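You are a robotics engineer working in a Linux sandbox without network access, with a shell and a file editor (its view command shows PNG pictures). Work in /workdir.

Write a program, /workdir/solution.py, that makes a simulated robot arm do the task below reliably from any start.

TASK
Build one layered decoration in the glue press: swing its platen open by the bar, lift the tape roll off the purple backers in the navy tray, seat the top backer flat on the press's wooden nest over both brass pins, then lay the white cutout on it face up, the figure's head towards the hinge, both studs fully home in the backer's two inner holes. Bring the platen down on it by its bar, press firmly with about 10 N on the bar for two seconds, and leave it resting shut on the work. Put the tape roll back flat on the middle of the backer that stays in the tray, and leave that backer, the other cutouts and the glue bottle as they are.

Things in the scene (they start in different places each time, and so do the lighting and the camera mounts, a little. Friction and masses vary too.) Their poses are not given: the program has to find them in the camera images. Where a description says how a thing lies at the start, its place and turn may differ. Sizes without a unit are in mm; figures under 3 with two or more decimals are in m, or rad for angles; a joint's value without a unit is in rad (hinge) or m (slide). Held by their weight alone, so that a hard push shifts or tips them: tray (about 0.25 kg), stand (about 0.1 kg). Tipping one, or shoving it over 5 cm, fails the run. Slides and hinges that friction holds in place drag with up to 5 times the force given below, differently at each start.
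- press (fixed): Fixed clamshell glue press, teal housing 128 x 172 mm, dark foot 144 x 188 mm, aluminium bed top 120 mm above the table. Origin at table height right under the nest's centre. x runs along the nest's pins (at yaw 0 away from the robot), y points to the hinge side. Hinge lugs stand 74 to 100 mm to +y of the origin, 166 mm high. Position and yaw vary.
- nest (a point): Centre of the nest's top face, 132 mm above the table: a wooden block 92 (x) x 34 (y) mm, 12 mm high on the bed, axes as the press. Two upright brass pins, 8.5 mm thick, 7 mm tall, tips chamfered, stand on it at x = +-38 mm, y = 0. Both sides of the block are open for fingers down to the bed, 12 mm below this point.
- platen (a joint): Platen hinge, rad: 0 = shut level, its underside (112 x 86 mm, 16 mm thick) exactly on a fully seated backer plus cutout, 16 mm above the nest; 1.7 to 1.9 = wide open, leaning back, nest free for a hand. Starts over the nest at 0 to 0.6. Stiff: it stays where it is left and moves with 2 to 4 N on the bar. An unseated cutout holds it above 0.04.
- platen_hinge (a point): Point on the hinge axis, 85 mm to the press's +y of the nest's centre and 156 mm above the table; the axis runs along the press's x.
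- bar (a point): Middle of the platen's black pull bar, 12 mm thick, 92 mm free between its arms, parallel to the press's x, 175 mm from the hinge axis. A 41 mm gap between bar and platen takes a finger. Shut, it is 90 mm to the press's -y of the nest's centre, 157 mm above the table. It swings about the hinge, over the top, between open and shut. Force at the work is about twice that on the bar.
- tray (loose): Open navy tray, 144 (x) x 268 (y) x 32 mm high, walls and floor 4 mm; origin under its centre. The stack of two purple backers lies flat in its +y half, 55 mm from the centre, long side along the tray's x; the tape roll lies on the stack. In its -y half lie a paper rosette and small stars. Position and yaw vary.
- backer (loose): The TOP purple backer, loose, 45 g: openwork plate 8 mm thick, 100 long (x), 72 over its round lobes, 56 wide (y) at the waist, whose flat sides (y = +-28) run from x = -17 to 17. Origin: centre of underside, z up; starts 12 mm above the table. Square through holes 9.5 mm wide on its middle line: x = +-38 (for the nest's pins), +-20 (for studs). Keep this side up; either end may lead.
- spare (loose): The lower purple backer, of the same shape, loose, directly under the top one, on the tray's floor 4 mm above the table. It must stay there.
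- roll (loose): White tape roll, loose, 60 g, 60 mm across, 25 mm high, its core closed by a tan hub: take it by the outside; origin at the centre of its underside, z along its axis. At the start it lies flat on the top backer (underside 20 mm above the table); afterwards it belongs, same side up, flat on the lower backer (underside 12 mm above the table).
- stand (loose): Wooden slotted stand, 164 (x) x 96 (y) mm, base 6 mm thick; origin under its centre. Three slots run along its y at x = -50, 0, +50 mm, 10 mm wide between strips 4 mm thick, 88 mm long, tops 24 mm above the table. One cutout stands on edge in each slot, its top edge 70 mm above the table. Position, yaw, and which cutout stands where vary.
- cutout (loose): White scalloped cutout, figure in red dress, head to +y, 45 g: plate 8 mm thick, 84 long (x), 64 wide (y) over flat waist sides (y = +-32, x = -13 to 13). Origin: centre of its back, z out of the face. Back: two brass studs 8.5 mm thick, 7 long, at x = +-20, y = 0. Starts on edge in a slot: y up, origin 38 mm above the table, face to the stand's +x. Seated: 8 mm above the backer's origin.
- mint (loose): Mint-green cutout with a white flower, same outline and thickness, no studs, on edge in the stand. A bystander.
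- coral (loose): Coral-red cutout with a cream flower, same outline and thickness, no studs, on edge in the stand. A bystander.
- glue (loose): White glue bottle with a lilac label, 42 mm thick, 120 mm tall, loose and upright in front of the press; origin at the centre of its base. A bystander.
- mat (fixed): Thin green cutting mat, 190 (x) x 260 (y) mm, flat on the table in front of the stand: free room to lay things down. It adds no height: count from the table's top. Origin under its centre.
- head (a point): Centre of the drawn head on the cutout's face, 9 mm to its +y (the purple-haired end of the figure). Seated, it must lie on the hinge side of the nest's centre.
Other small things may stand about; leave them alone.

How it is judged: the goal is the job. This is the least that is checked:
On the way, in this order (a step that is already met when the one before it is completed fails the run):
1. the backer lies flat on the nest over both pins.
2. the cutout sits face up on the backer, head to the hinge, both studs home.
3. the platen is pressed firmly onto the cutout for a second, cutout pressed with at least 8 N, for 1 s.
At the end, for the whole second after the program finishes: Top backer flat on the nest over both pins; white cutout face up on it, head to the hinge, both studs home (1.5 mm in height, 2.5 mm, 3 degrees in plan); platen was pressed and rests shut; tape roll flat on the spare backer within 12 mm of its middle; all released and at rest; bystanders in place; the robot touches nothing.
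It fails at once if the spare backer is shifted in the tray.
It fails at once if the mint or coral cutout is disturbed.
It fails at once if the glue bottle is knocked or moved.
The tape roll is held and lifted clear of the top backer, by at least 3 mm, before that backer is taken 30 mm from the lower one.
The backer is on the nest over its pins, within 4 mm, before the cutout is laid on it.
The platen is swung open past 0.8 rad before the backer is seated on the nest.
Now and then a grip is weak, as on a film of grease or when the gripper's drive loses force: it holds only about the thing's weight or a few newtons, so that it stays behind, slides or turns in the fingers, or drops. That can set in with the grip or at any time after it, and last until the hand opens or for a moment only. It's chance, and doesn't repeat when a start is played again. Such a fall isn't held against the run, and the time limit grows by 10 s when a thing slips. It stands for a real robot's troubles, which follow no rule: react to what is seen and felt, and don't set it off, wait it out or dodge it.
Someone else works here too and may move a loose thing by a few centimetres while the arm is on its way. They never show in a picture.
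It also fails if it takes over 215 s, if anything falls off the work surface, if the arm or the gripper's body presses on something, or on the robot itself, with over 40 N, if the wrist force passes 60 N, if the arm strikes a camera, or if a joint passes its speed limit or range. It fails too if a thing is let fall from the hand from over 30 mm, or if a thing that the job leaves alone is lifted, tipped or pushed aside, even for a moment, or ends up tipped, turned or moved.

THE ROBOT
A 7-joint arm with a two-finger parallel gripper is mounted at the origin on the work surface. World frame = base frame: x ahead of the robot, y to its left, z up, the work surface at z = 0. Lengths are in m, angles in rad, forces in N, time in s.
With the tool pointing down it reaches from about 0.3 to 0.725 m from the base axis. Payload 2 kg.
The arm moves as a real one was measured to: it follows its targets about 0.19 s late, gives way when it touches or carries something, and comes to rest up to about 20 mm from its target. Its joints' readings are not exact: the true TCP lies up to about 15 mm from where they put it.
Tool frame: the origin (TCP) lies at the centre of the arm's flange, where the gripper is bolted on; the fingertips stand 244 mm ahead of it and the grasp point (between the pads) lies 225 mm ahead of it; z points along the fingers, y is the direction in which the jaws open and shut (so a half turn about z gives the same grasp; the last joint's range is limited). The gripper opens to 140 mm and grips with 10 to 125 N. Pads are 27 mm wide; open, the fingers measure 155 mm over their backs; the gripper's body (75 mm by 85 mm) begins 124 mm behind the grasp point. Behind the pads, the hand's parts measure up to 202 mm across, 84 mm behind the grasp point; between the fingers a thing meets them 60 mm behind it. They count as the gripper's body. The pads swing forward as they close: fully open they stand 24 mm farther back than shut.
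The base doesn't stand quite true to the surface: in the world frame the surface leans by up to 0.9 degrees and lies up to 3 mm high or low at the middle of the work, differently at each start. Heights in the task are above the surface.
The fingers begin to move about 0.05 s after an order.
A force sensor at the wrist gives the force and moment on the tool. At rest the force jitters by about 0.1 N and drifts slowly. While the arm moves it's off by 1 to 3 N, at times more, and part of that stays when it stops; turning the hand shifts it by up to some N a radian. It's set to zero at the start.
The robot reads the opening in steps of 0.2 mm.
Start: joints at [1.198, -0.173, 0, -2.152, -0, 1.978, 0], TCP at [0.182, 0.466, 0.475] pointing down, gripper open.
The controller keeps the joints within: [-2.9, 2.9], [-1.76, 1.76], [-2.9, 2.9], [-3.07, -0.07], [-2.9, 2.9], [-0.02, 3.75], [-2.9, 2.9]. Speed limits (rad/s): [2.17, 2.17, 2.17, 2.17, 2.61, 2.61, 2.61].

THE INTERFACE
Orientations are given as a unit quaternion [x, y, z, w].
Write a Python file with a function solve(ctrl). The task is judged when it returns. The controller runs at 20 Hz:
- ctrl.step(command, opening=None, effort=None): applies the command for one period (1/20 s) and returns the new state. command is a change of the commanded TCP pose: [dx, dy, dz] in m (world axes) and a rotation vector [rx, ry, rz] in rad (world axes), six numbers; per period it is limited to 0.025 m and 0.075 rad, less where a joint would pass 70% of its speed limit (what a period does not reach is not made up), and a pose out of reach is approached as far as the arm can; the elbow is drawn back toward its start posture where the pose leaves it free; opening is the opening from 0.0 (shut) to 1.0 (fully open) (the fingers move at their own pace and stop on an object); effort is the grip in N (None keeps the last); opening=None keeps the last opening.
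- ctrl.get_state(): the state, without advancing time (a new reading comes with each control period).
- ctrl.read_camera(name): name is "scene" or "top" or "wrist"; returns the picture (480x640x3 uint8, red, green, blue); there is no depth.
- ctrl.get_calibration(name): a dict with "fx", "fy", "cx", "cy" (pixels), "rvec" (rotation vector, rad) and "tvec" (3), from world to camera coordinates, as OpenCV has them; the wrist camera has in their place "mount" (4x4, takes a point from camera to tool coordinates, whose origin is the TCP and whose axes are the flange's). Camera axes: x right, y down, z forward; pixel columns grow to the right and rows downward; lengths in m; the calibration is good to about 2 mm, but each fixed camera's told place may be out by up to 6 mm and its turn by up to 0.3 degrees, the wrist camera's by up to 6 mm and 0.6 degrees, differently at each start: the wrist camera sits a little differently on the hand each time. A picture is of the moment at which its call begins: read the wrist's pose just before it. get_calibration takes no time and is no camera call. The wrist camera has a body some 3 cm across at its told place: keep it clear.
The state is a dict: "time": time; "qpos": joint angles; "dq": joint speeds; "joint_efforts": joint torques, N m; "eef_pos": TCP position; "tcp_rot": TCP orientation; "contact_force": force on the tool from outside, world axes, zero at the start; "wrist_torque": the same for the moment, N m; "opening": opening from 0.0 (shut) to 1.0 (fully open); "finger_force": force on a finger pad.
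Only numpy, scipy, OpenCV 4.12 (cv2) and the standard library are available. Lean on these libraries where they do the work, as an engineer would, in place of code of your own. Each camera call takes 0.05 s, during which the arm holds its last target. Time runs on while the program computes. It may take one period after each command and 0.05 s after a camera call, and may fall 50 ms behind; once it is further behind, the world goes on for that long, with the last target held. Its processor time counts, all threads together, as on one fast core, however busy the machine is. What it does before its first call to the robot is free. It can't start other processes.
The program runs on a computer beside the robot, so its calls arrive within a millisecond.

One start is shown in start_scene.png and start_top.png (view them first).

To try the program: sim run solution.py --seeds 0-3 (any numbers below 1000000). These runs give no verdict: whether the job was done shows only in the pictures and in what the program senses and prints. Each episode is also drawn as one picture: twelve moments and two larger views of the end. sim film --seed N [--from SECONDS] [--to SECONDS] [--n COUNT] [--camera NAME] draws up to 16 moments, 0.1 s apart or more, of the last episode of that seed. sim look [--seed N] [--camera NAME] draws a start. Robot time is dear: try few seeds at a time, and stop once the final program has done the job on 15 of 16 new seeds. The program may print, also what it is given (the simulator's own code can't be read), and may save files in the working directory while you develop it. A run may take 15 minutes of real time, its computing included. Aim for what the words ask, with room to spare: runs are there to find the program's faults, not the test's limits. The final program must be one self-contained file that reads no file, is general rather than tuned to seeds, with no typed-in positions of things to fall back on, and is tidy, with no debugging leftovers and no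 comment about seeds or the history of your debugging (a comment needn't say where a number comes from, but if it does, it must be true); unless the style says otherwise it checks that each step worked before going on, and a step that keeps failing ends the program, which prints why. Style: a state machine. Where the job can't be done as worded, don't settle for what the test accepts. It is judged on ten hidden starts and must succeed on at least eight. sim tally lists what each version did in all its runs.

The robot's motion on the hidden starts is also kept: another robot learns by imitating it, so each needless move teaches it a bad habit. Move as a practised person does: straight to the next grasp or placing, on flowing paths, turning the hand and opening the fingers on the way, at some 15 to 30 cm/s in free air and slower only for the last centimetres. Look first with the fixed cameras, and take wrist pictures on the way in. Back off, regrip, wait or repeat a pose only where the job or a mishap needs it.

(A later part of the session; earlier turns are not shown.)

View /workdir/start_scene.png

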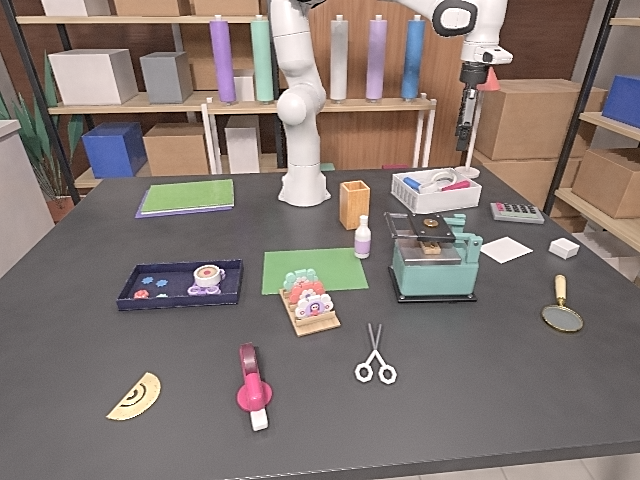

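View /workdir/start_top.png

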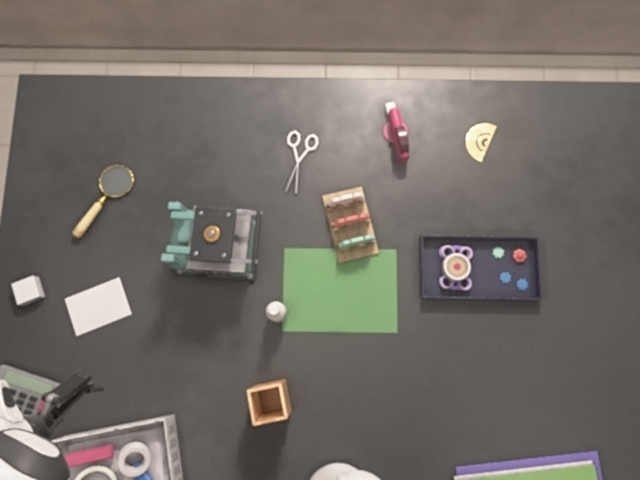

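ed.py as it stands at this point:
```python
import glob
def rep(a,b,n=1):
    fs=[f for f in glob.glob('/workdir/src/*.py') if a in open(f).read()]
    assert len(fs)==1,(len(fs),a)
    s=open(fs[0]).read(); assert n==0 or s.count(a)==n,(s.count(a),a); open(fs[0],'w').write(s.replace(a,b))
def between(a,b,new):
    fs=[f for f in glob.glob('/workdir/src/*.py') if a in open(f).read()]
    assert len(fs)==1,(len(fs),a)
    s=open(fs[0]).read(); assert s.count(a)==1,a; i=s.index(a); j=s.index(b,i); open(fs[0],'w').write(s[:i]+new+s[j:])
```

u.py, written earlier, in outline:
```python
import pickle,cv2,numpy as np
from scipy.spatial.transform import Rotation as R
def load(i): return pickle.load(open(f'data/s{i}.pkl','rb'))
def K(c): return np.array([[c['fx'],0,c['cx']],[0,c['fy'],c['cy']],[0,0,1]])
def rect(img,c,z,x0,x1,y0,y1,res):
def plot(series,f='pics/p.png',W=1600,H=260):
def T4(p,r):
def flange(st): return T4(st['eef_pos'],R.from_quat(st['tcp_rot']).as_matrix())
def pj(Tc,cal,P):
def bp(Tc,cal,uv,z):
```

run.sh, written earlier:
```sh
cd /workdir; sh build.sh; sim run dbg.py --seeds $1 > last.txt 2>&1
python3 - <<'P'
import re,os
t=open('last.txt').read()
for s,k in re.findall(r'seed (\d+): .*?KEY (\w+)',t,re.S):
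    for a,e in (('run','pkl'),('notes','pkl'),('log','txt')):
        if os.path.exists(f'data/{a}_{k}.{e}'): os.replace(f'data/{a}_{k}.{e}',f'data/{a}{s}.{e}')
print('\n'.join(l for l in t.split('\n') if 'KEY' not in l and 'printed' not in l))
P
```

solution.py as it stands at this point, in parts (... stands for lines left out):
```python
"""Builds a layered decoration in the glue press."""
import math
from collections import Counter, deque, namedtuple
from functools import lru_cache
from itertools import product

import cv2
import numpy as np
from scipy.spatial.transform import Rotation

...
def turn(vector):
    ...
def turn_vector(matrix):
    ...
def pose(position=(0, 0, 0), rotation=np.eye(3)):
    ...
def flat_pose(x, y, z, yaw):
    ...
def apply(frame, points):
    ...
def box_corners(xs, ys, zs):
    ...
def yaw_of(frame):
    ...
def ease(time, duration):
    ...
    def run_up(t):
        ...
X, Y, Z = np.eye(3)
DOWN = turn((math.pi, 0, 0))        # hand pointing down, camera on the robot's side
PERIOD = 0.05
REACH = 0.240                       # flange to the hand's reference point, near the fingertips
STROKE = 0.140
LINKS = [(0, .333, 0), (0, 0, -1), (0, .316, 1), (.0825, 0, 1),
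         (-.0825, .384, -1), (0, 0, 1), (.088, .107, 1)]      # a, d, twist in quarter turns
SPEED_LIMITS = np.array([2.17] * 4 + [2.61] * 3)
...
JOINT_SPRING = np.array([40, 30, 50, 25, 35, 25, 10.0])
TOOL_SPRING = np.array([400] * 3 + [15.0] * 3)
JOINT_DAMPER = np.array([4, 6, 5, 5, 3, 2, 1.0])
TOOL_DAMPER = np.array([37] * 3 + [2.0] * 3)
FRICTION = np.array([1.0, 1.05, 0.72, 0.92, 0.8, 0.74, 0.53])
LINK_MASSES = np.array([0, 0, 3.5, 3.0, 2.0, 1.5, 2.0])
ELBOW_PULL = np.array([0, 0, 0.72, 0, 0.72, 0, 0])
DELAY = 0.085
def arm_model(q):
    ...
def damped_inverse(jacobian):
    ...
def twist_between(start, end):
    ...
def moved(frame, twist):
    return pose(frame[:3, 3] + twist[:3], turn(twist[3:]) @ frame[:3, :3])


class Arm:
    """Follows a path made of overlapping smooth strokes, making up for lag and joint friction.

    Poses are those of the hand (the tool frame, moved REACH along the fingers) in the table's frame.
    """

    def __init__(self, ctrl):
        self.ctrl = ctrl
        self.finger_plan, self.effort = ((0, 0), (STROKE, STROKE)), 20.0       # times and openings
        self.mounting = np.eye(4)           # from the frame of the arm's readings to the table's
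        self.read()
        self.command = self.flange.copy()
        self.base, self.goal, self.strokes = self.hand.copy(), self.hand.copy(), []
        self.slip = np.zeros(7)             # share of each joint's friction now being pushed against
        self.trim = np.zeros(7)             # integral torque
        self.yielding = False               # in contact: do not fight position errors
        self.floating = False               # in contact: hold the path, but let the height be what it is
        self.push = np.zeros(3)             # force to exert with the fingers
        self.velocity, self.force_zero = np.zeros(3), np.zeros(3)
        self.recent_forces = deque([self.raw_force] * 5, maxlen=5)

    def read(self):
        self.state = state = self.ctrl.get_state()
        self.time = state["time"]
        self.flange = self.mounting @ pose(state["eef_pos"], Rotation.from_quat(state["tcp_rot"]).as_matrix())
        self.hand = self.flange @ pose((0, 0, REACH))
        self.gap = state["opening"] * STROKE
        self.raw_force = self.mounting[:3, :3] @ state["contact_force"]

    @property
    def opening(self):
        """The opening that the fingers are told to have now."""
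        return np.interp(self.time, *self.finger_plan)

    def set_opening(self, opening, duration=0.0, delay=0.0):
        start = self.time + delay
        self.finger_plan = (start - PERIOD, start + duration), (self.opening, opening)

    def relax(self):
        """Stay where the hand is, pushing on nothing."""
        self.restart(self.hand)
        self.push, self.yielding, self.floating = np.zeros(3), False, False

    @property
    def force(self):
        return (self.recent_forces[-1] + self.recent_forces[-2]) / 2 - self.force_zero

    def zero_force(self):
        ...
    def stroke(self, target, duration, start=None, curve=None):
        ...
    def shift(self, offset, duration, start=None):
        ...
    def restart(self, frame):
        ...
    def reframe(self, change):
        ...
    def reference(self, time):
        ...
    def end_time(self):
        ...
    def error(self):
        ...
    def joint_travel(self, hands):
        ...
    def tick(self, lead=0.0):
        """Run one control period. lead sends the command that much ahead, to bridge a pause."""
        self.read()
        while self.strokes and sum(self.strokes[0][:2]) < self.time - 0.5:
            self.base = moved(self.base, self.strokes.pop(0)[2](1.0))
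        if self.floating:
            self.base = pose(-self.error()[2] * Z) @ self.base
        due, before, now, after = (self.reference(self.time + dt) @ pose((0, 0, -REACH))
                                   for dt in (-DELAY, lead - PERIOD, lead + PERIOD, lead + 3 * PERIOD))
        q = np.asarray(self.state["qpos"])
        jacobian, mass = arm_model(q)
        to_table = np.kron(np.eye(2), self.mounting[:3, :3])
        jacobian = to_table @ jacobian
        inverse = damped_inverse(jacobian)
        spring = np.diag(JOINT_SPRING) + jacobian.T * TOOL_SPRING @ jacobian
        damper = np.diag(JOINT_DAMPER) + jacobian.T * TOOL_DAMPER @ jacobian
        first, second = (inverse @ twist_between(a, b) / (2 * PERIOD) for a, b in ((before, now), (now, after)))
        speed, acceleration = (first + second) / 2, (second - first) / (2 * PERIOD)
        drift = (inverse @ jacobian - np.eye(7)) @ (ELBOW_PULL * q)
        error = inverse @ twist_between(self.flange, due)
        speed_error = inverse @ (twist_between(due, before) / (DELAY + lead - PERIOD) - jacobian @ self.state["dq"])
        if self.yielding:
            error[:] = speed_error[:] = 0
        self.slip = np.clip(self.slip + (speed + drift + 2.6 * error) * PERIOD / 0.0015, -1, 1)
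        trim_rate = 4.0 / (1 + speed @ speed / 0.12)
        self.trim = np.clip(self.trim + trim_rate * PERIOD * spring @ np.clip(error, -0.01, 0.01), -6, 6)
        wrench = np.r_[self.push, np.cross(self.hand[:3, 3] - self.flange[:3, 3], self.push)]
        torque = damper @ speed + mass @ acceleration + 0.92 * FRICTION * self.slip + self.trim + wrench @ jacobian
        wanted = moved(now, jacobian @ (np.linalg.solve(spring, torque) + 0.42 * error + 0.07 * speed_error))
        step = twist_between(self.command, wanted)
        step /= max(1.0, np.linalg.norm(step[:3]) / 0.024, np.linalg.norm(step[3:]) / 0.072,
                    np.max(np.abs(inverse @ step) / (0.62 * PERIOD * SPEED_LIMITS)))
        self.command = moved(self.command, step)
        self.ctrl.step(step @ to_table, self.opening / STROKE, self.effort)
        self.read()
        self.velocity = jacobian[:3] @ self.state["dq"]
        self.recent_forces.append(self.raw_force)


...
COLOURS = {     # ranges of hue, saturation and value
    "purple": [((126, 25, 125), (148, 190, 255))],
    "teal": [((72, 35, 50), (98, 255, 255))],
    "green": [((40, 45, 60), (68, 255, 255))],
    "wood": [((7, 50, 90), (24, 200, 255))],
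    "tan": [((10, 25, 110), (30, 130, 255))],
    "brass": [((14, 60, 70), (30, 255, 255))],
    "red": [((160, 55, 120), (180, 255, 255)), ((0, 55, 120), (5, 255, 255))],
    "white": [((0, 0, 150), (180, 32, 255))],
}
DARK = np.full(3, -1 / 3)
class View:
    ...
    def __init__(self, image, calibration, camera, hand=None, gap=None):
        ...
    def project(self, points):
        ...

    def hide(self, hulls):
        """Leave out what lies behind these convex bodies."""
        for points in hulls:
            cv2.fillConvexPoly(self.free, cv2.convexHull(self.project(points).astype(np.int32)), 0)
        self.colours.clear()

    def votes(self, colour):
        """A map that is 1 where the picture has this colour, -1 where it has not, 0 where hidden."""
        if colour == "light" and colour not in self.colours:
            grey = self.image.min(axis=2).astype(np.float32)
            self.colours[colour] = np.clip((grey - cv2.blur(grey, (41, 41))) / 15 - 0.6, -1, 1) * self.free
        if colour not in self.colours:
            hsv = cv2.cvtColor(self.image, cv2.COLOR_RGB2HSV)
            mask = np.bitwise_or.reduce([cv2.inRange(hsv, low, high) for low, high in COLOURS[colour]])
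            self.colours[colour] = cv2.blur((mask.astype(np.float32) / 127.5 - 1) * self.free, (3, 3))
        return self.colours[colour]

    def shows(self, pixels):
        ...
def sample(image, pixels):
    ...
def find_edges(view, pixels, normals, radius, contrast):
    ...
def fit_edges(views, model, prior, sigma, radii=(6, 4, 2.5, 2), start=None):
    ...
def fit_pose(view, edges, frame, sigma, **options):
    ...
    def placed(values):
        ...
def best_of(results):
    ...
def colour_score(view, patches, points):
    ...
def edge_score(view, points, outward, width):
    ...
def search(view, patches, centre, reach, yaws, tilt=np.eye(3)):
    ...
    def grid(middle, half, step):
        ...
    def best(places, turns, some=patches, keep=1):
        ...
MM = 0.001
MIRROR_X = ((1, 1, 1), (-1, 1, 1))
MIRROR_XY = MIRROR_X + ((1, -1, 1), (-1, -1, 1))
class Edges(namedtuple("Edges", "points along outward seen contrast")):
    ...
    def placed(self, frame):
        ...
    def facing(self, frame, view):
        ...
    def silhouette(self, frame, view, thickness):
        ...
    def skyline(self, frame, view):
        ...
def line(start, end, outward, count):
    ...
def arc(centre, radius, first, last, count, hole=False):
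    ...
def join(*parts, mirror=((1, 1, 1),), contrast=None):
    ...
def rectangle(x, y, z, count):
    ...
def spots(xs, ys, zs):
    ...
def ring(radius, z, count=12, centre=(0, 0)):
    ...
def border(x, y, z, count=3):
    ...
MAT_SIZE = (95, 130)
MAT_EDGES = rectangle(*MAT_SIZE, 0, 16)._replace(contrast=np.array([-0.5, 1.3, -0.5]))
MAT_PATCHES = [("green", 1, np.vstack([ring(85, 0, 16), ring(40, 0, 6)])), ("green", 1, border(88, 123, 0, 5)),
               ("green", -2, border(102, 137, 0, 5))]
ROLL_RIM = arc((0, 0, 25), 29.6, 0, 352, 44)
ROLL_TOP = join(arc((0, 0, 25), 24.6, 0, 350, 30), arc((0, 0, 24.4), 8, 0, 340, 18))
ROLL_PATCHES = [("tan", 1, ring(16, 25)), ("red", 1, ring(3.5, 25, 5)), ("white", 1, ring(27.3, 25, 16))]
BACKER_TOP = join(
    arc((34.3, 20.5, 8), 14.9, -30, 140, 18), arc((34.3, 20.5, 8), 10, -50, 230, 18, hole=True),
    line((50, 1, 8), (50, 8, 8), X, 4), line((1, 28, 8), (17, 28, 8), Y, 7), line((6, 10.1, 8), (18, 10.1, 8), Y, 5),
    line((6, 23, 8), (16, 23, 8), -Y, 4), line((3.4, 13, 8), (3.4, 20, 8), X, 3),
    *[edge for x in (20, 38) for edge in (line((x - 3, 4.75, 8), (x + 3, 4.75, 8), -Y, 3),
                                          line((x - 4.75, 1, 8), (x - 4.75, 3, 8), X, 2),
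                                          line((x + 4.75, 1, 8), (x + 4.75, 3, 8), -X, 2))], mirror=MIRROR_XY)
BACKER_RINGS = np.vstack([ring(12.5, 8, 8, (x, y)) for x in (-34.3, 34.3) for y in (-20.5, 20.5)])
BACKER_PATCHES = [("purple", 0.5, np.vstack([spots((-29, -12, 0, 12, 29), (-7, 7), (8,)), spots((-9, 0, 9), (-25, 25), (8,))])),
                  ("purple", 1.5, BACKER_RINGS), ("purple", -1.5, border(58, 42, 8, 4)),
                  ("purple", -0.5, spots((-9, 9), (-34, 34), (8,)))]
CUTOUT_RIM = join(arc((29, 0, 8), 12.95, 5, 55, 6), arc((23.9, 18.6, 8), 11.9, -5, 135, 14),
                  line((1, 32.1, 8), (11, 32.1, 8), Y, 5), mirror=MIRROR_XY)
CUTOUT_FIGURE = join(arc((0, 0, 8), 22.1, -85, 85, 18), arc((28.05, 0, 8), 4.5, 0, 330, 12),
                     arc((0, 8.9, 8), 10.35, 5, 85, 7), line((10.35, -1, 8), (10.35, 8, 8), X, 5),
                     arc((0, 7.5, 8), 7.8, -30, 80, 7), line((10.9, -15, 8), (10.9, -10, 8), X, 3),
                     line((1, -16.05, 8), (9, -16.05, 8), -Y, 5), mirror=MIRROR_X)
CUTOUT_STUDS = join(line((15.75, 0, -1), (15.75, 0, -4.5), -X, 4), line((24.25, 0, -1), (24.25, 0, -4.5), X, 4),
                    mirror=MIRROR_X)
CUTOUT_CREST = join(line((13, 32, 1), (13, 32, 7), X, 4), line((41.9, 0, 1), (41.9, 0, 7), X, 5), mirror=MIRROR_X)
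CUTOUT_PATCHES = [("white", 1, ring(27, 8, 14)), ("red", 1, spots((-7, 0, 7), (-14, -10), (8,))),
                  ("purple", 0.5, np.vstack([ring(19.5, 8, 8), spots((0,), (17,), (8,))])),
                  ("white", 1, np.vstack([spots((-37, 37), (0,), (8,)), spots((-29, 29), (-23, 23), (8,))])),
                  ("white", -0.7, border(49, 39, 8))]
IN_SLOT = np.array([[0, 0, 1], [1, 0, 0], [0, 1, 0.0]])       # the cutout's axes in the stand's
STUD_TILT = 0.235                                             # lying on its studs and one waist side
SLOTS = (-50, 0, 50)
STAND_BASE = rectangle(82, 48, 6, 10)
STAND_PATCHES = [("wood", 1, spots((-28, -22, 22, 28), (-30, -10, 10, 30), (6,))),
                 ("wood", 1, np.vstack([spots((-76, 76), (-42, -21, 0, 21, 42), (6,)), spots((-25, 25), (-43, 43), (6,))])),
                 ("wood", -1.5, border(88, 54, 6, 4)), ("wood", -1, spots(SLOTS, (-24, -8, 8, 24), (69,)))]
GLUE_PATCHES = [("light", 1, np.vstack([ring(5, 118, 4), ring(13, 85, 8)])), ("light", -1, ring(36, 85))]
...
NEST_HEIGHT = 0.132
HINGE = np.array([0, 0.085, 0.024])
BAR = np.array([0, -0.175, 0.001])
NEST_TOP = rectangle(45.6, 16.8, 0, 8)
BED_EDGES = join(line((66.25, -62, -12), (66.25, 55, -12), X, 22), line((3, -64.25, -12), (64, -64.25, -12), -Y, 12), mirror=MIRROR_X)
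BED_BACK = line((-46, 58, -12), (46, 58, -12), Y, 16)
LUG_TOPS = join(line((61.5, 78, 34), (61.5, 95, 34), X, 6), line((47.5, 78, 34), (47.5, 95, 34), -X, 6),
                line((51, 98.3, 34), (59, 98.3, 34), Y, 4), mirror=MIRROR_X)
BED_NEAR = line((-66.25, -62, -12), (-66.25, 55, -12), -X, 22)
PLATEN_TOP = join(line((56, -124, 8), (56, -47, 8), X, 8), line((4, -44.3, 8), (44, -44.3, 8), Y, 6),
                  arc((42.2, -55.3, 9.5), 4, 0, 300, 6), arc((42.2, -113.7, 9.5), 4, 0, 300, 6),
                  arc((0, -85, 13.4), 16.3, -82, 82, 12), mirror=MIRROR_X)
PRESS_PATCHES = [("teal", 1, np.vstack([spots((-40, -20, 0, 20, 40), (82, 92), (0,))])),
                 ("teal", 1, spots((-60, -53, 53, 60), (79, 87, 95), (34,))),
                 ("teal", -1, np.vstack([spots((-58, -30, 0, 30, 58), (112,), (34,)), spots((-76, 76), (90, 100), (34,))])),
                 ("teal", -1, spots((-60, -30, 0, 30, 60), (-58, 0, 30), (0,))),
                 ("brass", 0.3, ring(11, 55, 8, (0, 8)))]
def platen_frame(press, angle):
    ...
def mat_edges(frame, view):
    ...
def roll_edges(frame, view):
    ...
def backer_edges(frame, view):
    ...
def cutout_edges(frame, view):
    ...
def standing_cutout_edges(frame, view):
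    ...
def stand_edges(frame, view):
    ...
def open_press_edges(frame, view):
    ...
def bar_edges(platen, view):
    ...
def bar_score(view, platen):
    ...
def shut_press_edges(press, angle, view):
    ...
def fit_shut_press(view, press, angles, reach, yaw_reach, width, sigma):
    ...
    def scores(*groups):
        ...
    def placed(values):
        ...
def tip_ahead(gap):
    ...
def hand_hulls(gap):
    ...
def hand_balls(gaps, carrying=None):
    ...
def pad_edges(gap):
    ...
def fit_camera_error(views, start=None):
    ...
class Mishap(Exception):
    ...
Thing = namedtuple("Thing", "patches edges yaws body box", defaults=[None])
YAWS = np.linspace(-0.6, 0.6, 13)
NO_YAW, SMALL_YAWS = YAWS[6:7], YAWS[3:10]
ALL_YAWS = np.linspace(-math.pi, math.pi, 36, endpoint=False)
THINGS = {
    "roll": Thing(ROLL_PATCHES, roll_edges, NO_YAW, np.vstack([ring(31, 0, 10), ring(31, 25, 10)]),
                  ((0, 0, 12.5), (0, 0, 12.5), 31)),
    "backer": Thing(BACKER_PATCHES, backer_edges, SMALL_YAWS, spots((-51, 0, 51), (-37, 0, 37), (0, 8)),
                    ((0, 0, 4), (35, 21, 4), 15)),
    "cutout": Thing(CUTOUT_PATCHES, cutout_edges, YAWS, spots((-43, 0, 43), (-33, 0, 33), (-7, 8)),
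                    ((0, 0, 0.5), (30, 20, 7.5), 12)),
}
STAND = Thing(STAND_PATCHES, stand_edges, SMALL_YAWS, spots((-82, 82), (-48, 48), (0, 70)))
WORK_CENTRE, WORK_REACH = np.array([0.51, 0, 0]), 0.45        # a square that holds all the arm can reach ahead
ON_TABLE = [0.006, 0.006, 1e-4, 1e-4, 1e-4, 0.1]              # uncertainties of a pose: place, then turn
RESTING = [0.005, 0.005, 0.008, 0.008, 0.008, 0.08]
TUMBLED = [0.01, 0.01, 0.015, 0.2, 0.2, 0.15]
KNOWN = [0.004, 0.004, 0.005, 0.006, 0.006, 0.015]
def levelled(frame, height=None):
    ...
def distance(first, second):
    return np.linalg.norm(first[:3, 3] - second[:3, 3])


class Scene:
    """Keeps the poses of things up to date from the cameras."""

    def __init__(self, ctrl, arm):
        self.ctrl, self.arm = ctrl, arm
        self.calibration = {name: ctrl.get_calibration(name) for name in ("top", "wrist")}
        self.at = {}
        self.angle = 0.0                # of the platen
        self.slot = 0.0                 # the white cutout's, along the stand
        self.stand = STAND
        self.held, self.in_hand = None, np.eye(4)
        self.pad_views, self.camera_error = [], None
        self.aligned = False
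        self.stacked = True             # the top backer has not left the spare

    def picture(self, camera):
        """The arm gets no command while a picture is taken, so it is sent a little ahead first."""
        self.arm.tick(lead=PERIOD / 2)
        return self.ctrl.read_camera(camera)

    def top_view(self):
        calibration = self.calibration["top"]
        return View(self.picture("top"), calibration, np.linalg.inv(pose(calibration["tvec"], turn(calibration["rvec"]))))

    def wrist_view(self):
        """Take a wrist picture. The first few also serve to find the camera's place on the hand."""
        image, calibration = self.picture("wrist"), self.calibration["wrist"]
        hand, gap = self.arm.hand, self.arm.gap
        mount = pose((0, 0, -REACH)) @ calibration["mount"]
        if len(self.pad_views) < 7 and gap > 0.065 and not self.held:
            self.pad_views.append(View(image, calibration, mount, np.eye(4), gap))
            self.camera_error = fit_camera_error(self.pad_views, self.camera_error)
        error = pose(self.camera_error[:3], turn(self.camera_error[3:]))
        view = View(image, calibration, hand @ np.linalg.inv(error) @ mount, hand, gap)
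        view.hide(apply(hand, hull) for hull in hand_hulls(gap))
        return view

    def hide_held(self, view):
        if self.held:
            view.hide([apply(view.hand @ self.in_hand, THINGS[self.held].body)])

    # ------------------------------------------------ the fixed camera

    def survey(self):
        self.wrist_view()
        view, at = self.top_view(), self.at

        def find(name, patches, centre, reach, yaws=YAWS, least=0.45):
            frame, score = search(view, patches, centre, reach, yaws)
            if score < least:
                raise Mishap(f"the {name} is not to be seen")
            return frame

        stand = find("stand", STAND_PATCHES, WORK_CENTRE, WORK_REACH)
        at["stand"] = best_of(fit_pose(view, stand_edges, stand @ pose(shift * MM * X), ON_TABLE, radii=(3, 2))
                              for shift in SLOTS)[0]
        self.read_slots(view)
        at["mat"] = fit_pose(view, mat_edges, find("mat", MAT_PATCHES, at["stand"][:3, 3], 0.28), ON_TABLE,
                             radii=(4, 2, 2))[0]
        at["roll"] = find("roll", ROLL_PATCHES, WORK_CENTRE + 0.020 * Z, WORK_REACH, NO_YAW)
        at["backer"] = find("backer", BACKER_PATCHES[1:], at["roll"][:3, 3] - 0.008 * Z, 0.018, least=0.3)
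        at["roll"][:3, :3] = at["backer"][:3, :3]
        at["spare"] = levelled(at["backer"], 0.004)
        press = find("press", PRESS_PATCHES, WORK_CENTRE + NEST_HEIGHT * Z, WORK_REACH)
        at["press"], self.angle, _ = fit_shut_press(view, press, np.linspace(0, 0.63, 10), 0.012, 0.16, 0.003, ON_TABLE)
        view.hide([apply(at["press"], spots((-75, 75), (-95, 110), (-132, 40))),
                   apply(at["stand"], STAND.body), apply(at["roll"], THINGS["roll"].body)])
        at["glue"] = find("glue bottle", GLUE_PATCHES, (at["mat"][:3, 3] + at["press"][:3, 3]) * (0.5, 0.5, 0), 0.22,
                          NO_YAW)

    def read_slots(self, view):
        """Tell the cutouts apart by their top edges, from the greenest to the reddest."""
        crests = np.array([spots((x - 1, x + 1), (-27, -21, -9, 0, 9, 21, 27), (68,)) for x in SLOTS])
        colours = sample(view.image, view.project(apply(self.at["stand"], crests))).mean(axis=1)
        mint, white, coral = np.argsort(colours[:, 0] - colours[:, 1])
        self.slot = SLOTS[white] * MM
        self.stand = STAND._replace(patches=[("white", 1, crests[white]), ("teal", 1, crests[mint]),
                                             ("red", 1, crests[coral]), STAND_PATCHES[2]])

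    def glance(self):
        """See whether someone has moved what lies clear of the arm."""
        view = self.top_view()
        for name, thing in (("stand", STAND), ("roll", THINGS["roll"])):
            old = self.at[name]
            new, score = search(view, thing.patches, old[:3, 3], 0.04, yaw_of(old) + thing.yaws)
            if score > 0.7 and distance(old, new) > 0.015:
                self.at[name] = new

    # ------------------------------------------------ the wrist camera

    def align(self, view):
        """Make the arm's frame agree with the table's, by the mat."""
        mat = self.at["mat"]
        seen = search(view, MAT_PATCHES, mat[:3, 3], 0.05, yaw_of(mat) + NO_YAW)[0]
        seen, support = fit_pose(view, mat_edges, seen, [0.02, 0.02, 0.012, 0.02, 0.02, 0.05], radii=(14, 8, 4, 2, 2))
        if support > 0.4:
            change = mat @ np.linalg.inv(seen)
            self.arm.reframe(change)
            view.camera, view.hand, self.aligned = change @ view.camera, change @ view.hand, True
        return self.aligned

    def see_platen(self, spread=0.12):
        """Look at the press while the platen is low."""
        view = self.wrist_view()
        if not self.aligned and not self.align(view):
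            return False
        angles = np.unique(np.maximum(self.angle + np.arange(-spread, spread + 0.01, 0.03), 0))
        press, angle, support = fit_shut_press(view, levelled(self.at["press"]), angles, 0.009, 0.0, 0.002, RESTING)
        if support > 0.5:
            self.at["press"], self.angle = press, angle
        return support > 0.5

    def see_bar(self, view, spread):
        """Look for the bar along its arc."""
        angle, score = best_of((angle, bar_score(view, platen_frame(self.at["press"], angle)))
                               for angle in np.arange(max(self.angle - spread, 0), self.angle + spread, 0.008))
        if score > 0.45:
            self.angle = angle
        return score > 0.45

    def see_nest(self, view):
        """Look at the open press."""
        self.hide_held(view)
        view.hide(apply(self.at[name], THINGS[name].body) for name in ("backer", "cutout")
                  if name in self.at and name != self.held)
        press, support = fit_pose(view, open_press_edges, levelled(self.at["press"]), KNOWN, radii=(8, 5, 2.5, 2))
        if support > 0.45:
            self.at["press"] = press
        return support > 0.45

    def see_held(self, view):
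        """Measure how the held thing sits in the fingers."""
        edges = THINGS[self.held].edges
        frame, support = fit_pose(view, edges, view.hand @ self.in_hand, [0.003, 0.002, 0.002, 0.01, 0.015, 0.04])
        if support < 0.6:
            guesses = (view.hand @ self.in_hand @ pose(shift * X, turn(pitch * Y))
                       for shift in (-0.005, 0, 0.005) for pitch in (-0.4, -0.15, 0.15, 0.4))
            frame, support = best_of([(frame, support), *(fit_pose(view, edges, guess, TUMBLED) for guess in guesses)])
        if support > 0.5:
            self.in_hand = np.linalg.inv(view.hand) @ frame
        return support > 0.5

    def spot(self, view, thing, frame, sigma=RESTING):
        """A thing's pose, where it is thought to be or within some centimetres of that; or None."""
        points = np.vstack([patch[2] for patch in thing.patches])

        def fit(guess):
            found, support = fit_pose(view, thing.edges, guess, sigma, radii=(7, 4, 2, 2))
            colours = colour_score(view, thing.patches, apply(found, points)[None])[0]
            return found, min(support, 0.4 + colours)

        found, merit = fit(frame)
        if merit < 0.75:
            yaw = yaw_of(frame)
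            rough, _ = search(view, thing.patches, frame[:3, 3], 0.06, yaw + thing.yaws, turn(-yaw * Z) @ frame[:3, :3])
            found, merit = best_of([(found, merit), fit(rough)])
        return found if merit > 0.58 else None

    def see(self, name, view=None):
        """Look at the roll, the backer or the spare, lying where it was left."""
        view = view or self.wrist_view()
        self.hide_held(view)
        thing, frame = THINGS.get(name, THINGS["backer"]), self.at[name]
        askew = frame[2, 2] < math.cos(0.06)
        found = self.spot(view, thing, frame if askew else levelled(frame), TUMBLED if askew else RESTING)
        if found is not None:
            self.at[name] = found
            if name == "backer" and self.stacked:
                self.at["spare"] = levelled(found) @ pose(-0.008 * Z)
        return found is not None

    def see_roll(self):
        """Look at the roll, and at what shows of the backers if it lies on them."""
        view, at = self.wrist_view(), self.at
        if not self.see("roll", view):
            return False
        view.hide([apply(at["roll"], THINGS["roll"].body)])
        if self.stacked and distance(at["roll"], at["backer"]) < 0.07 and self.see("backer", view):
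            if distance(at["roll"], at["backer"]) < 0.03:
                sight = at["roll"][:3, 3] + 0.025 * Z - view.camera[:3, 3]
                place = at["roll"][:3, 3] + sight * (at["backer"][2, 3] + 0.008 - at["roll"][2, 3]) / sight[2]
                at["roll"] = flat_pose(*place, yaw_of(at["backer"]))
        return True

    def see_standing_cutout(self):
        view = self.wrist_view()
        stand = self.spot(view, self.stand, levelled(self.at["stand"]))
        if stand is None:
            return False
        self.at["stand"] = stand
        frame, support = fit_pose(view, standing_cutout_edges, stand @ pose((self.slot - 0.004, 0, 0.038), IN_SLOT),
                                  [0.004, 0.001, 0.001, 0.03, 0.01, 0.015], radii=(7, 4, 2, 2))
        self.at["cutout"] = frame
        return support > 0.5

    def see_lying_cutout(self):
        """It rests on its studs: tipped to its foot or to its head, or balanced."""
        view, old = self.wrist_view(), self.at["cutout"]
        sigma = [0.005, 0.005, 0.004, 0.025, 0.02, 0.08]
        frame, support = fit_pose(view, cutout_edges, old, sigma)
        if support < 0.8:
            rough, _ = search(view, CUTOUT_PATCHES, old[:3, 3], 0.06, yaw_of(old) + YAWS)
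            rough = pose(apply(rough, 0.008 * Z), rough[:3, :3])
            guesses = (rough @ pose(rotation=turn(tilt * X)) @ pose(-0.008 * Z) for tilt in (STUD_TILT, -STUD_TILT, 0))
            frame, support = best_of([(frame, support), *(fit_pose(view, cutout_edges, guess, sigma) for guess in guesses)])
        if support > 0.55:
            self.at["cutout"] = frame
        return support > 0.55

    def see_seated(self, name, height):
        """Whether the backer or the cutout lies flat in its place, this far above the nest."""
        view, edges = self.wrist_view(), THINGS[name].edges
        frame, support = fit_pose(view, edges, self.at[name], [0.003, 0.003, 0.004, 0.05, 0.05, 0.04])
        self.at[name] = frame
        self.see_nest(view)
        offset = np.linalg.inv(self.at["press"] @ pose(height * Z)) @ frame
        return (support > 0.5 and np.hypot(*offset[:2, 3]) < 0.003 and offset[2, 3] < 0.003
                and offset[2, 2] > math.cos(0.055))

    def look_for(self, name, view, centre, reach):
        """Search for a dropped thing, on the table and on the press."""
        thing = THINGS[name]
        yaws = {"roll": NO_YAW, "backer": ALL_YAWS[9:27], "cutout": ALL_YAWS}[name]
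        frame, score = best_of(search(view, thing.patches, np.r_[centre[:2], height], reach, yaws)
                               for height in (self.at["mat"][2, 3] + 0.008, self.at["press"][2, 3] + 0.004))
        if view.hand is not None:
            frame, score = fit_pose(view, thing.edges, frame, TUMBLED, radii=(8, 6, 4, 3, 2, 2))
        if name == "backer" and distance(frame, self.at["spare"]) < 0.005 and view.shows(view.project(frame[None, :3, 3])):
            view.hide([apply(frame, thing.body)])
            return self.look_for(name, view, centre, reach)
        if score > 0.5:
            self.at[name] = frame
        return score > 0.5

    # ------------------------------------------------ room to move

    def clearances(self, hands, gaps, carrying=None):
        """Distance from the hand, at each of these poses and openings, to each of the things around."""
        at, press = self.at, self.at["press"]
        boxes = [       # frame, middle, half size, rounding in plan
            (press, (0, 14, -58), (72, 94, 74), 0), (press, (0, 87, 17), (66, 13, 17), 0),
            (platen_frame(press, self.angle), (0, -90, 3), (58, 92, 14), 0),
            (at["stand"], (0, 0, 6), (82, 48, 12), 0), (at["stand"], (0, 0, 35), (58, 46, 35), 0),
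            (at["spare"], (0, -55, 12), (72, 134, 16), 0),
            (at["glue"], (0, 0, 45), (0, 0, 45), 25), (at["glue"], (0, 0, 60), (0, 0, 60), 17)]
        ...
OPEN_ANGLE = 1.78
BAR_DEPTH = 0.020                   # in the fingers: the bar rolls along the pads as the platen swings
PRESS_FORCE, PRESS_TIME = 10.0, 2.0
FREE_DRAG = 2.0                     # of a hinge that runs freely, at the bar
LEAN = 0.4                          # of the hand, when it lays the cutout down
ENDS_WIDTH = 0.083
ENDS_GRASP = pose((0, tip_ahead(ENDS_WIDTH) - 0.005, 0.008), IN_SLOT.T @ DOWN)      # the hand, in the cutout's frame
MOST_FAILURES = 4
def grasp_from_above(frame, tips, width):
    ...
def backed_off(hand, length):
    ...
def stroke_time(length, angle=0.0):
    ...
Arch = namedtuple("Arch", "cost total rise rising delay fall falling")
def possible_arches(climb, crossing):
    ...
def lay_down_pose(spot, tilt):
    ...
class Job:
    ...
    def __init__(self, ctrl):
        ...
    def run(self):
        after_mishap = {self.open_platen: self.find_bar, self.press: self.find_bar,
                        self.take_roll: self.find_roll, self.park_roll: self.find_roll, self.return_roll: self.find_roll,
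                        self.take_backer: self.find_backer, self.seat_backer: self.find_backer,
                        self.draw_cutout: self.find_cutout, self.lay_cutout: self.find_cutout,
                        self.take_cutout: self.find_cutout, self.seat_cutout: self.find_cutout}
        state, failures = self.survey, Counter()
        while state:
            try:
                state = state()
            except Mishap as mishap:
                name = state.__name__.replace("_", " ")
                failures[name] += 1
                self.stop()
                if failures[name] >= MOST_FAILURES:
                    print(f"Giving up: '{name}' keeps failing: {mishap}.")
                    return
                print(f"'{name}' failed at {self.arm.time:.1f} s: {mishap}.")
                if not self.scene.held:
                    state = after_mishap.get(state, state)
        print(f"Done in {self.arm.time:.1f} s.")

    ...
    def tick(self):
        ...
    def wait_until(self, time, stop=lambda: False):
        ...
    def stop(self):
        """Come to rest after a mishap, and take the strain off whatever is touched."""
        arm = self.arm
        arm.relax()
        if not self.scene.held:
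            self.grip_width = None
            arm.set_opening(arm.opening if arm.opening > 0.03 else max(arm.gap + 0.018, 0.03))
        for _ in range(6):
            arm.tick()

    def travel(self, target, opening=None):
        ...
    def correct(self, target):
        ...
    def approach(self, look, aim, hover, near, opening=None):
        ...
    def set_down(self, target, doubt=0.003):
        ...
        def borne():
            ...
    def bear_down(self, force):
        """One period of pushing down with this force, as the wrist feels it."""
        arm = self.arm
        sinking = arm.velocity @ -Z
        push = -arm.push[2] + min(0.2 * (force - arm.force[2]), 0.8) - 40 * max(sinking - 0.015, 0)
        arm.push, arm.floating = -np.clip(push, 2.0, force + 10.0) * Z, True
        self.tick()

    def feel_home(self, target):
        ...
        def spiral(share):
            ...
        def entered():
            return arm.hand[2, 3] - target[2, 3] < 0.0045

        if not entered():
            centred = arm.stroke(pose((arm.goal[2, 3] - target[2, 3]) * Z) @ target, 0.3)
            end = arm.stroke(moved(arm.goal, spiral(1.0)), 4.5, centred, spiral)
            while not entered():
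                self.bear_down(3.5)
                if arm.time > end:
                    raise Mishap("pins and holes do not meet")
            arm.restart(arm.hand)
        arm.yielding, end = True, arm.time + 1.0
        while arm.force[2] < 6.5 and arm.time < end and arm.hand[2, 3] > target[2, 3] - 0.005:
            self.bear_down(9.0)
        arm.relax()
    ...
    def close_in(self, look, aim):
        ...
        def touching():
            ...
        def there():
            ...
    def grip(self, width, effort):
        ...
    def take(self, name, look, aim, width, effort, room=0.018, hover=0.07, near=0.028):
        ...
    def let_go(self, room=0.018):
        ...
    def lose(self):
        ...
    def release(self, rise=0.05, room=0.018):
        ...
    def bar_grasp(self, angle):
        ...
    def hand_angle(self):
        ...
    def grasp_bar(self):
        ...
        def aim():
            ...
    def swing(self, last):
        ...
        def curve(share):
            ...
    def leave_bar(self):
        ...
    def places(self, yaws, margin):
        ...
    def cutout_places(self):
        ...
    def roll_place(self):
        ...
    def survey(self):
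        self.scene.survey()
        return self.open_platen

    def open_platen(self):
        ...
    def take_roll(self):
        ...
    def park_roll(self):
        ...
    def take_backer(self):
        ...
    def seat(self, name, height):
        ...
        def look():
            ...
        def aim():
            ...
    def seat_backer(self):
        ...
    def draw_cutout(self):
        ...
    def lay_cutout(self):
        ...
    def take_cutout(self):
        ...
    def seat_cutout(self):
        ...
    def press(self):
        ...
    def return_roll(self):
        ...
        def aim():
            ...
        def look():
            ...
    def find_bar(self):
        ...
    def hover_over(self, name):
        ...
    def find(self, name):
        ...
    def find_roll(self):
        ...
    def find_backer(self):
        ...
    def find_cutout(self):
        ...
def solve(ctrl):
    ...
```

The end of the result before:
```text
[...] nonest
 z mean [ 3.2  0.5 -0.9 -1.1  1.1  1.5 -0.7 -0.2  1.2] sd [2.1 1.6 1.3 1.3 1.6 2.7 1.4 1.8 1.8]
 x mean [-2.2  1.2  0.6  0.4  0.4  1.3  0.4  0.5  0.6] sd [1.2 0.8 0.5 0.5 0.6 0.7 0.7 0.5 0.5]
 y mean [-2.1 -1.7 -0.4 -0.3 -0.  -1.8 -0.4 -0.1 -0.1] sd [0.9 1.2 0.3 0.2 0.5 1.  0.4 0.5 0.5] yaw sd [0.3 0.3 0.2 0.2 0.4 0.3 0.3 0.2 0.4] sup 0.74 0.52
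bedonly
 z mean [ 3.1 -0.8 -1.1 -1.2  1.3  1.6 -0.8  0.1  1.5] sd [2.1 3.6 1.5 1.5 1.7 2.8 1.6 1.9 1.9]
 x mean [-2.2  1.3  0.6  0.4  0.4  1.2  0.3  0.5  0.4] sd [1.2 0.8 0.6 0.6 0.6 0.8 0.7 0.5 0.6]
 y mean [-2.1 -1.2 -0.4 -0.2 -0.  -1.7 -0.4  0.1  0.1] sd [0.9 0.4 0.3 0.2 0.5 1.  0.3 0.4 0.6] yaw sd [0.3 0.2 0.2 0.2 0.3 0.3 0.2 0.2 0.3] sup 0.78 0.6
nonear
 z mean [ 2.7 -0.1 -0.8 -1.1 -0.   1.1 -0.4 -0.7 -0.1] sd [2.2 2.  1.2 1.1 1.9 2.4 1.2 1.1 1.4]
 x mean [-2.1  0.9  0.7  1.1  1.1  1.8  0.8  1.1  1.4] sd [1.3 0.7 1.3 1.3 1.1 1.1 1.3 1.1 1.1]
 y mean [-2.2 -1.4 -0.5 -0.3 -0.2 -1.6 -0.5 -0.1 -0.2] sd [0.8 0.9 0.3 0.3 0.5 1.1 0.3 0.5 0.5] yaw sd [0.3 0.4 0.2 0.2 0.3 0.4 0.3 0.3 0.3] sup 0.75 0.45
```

```bash
cd /workdir && cat > p4.py <<'E'
from ed import *
rep('''        self.ctrl.step(step @ to_table, self.opening / STROKE, self.effort)
        self.read()
        self.velocity = jacobian[:3] @ self.state["dq"]
''','''        was_at, was_then = self.hand, self.time
        self.ctrl.step(step @ to_table, self.opening / STROKE, self.effort)
        self.read()
        self.velocity = twist_between(was_at, self.hand) / (self.time - was_then)
''')
rep('self.velocity, self.force_zero = np.zeros(3), np.zeros(3)','self.velocity, self.force_zero = np.zeros(6), np.zeros(3)')
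rep('sinking = arm.velocity @ -Z','sinking = -arm.velocity[2]')
rep('''    @property
    def force(self):''','''    def brake(self):
        """Come smoothly to rest, as at the end of a stroke made at the present speed."""
        self.relax()
        duration, cruised = 0.9, 0.54
        coast = self.velocity * cruised
        self.base = moved(self.hand, -coast * ease(cruised, duration))
        self.strokes = [(self.time - DELAY - cruised, duration, lambda share: coast * share)]
        self.goal = moved(self.base, coast)

    @property
    def force(self):''')
rep('''        arm.relax()
        if not self.scene.held:''','''        arm.brake()
        if not self.scene.held:''')
rep('''            return arm.hand[2, 3] - target[2, 3] < 0.0045
''','''            return arm.hand[2, 3] - target[2, 3] < 0.003 or np.linalg.norm(arm.force[:2]) > 6.5
''')
rep('''        self.see_nest(view)
        offset''','''        offset''')
rep('''offset[2, 3] < 0.003
                and offset[2, 2] > math.cos(0.055))''','''offset[2, 3] < 0.004
                and offset[2, 2] > math.cos(0.07))''')
between('    def look_for','    # ------------------------------------------------ room','''    def look_for(self, name, view, centre, reach):
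        """Search for a dropped thing, on the table and on the press."""
        thing, from_wrist = THINGS[name], view.hand is not None
        yaws = {"roll": NO_YAW, "backer": ALL_YAWS[9:27], "cutout": ALL_YAWS}[name]
        heights = self.at["mat"][2, 3] + 0.008, self.at["press"][2, 3] + 0.004
        found = [search(view, thing.patches, np.r_[centre[:2], height], reach, yaws) for height in heights]
        if name == "backer":
            rest = view.without(apply(self.at["spare"], thing.body))
            found.append(search(rest, thing.patches, np.r_[centre[:2], heights[0]], reach, yaws))
        if from_wrist:
            found = [fit_pose(view, thing.edges, frame, TUMBLED, radii=(8, 6, 4, 3, 2, 2)) for frame, _ in found]
        if name == "backer":
            found = [(frame, score * (distance(frame, self.at["spare"]) > (0.005 if from_wrist else 0.02)))
                     for frame, score in found]
        frame, score = best_of(found)
        note("look_for", score, frame, view=view, edges=thing.edges(frame, view))
        if score > 0.55:
            self.at[name] = frame
        return score > 0.55

''')
rep('''    def votes(self''','''    def without(self, points):
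        """The same view, with one more body left out."""
        other = copy(self)
        other.free, other.colours = self.free.copy(), {}
        other.hide([points])
        return other

    def votes(self''')
rep('from functools','from copy import copy\nfrom functools')
E
python3 p4.py; cat > hook_drop.txt <<'E'
PLANS={'A':dict(open_platen=1.2,park_roll=.9,lay_cutout=.05,return_roll=.9),'B':dict(seat_backer=1.5,press=1.6),'C':dict(lay_cutout=1.9,press=3.6),'D':dict(seat_cutout=.9,open_platen=.3)}
_tick=Job.tick;_run=Job.run
def _t(self):
    f=sys._getframe(1)
    while f.f_code.co_name!='run': name=f.f_code.co_name; f=f.f_back
    if not hasattr(self,'plan'):
        k=hashlib.md5(np.round(self.arm.ctrl.get_calibration('top')['tvec'],6).tobytes()).hexdigest()[:6]; self.plan=dict(PLANS[KEYS[k]]); self.t0=None; print('plan',self.plan)
    if self.grip_width and name in self.plan and (not self.scene.held or name not in('open_platen','press')):
        if self.t0 is None: self.t0=self.arm.time
        d=self.arm.time-self.t0-self.plan[name]; T=.5 if name in('open_platen','press') or self.plan[name]<.1 else .15
        if d>T: self.arm.set_opening(0); del self.plan[name]; self.t0=None
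        elif d>0: self.arm.set_opening(self.grip_width+.0045); note('INJECT',name)
    elif self.t0 is not None: self.plan.pop(self.last,0); self.t0=None
    self.last=name
    _tick(self)
Job.tick=_t
E
python3 - <<'E' >> hook_drop.txt
from u import *
import hashlib
print('KEYS=',{hashlib.md5(np.round(load(i)['top_cal']['tvec'],6).tobytes()).hexdigest()[:6]:p for i,p in zip((0,3,4,5),'ABCD')})
E
tail -1 hook_drop.txt; HOOK=hook_drop.txt sh run.sh 0,3,4,5
```

```text
KEYS= {'61f3f2': 'A', '6bc5be': 'B', '9b3c27': 'C', 'a297d4': 'D'}
seed 0: ran (71.43 s, 0.47 s of it while the program computed)
  peaks (forces smoothed over 0.04 s; joint_speed as a share of its limit): {'wrist_N': 12.5, 'joint_speed': 0.48}
    plan {'open_platen': 1.2, 'park_roll': 0.9, 'lay_cutout': 0.05, 'return_roll': 0.9}
    'park roll' failed at 13.8 s: it slipped from the fingers.
    'lay cutout' failed at 32.3 s: it slipped from the fingers.
    'return roll' failed at 63.4 s: it slipped from the fingers.
    Done in 69.9 s.
seed 3: ran (63.37 s, 0.37 s of it while the program computed)
  peaks (forces smoothed over 0.04 s; joint_speed as a share of its limit): {'wrist_N': 14.93, 'joint_speed': 0.49}
    plan {'seat_backer': 1.5, 'press': 1.6}
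    'seat backer' failed at 20.9 s: it slipped from the fingers.
    Done in 61.9 s.
seed 4: ran (66.88 s, 0.88 s of it while the program computed)
  peaks (forces smoothed over 0.04 s; joint_speed as a share of its limit): {'wrist_N': 16.07, 'joint_speed': 0.54}
    plan {'lay_cutout': 1.9, 'press': 3.6}
    'lay cutout' failed at 29.8 s: it slipped from the fingers.
    'take cutout' failed at 34.1 s: it has been moved.
    'press' failed at 49.0 s: the bar slides in the fingers.
    Done in 65.3 s.
seed 5: ran (57.93 s, 0.97 s of it while the program computed)
  peaks (forces smoothed over 0.04 s; joint_speed as a share of its limit): {'wrist_N': 9.95, 'joint_speed': 0.54}
    plan {'seat_cutout': 0.9, 'open_platen': 0.3}
    'seat cutout' failed at 37.6 s: it slipped from the fingers.
    'find cutout' failed at 41.2 s: the cutout does not lie right side up where it was lost.
    'find cutout' failed at 46.3 s: the cutout does not lie right side up where it was lost.
    'find cutout' failed at 51.3 s: the cutout does not lie right side up where it was lost.
    Giving up: 'find cutout' keeps failing: the cutout does not lie right side up where it was lost.
seed 0 drawn, picture: /workdir/pics/film_36_0.png
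seed 3 drawn, picture: /workdir/pics/film_36_3.png
seed 4 drawn, picture: /workdir/pics/film_36_4.png
seed 5 drawn, picture: /workdir/pics/film_36_5.png
4 run
```

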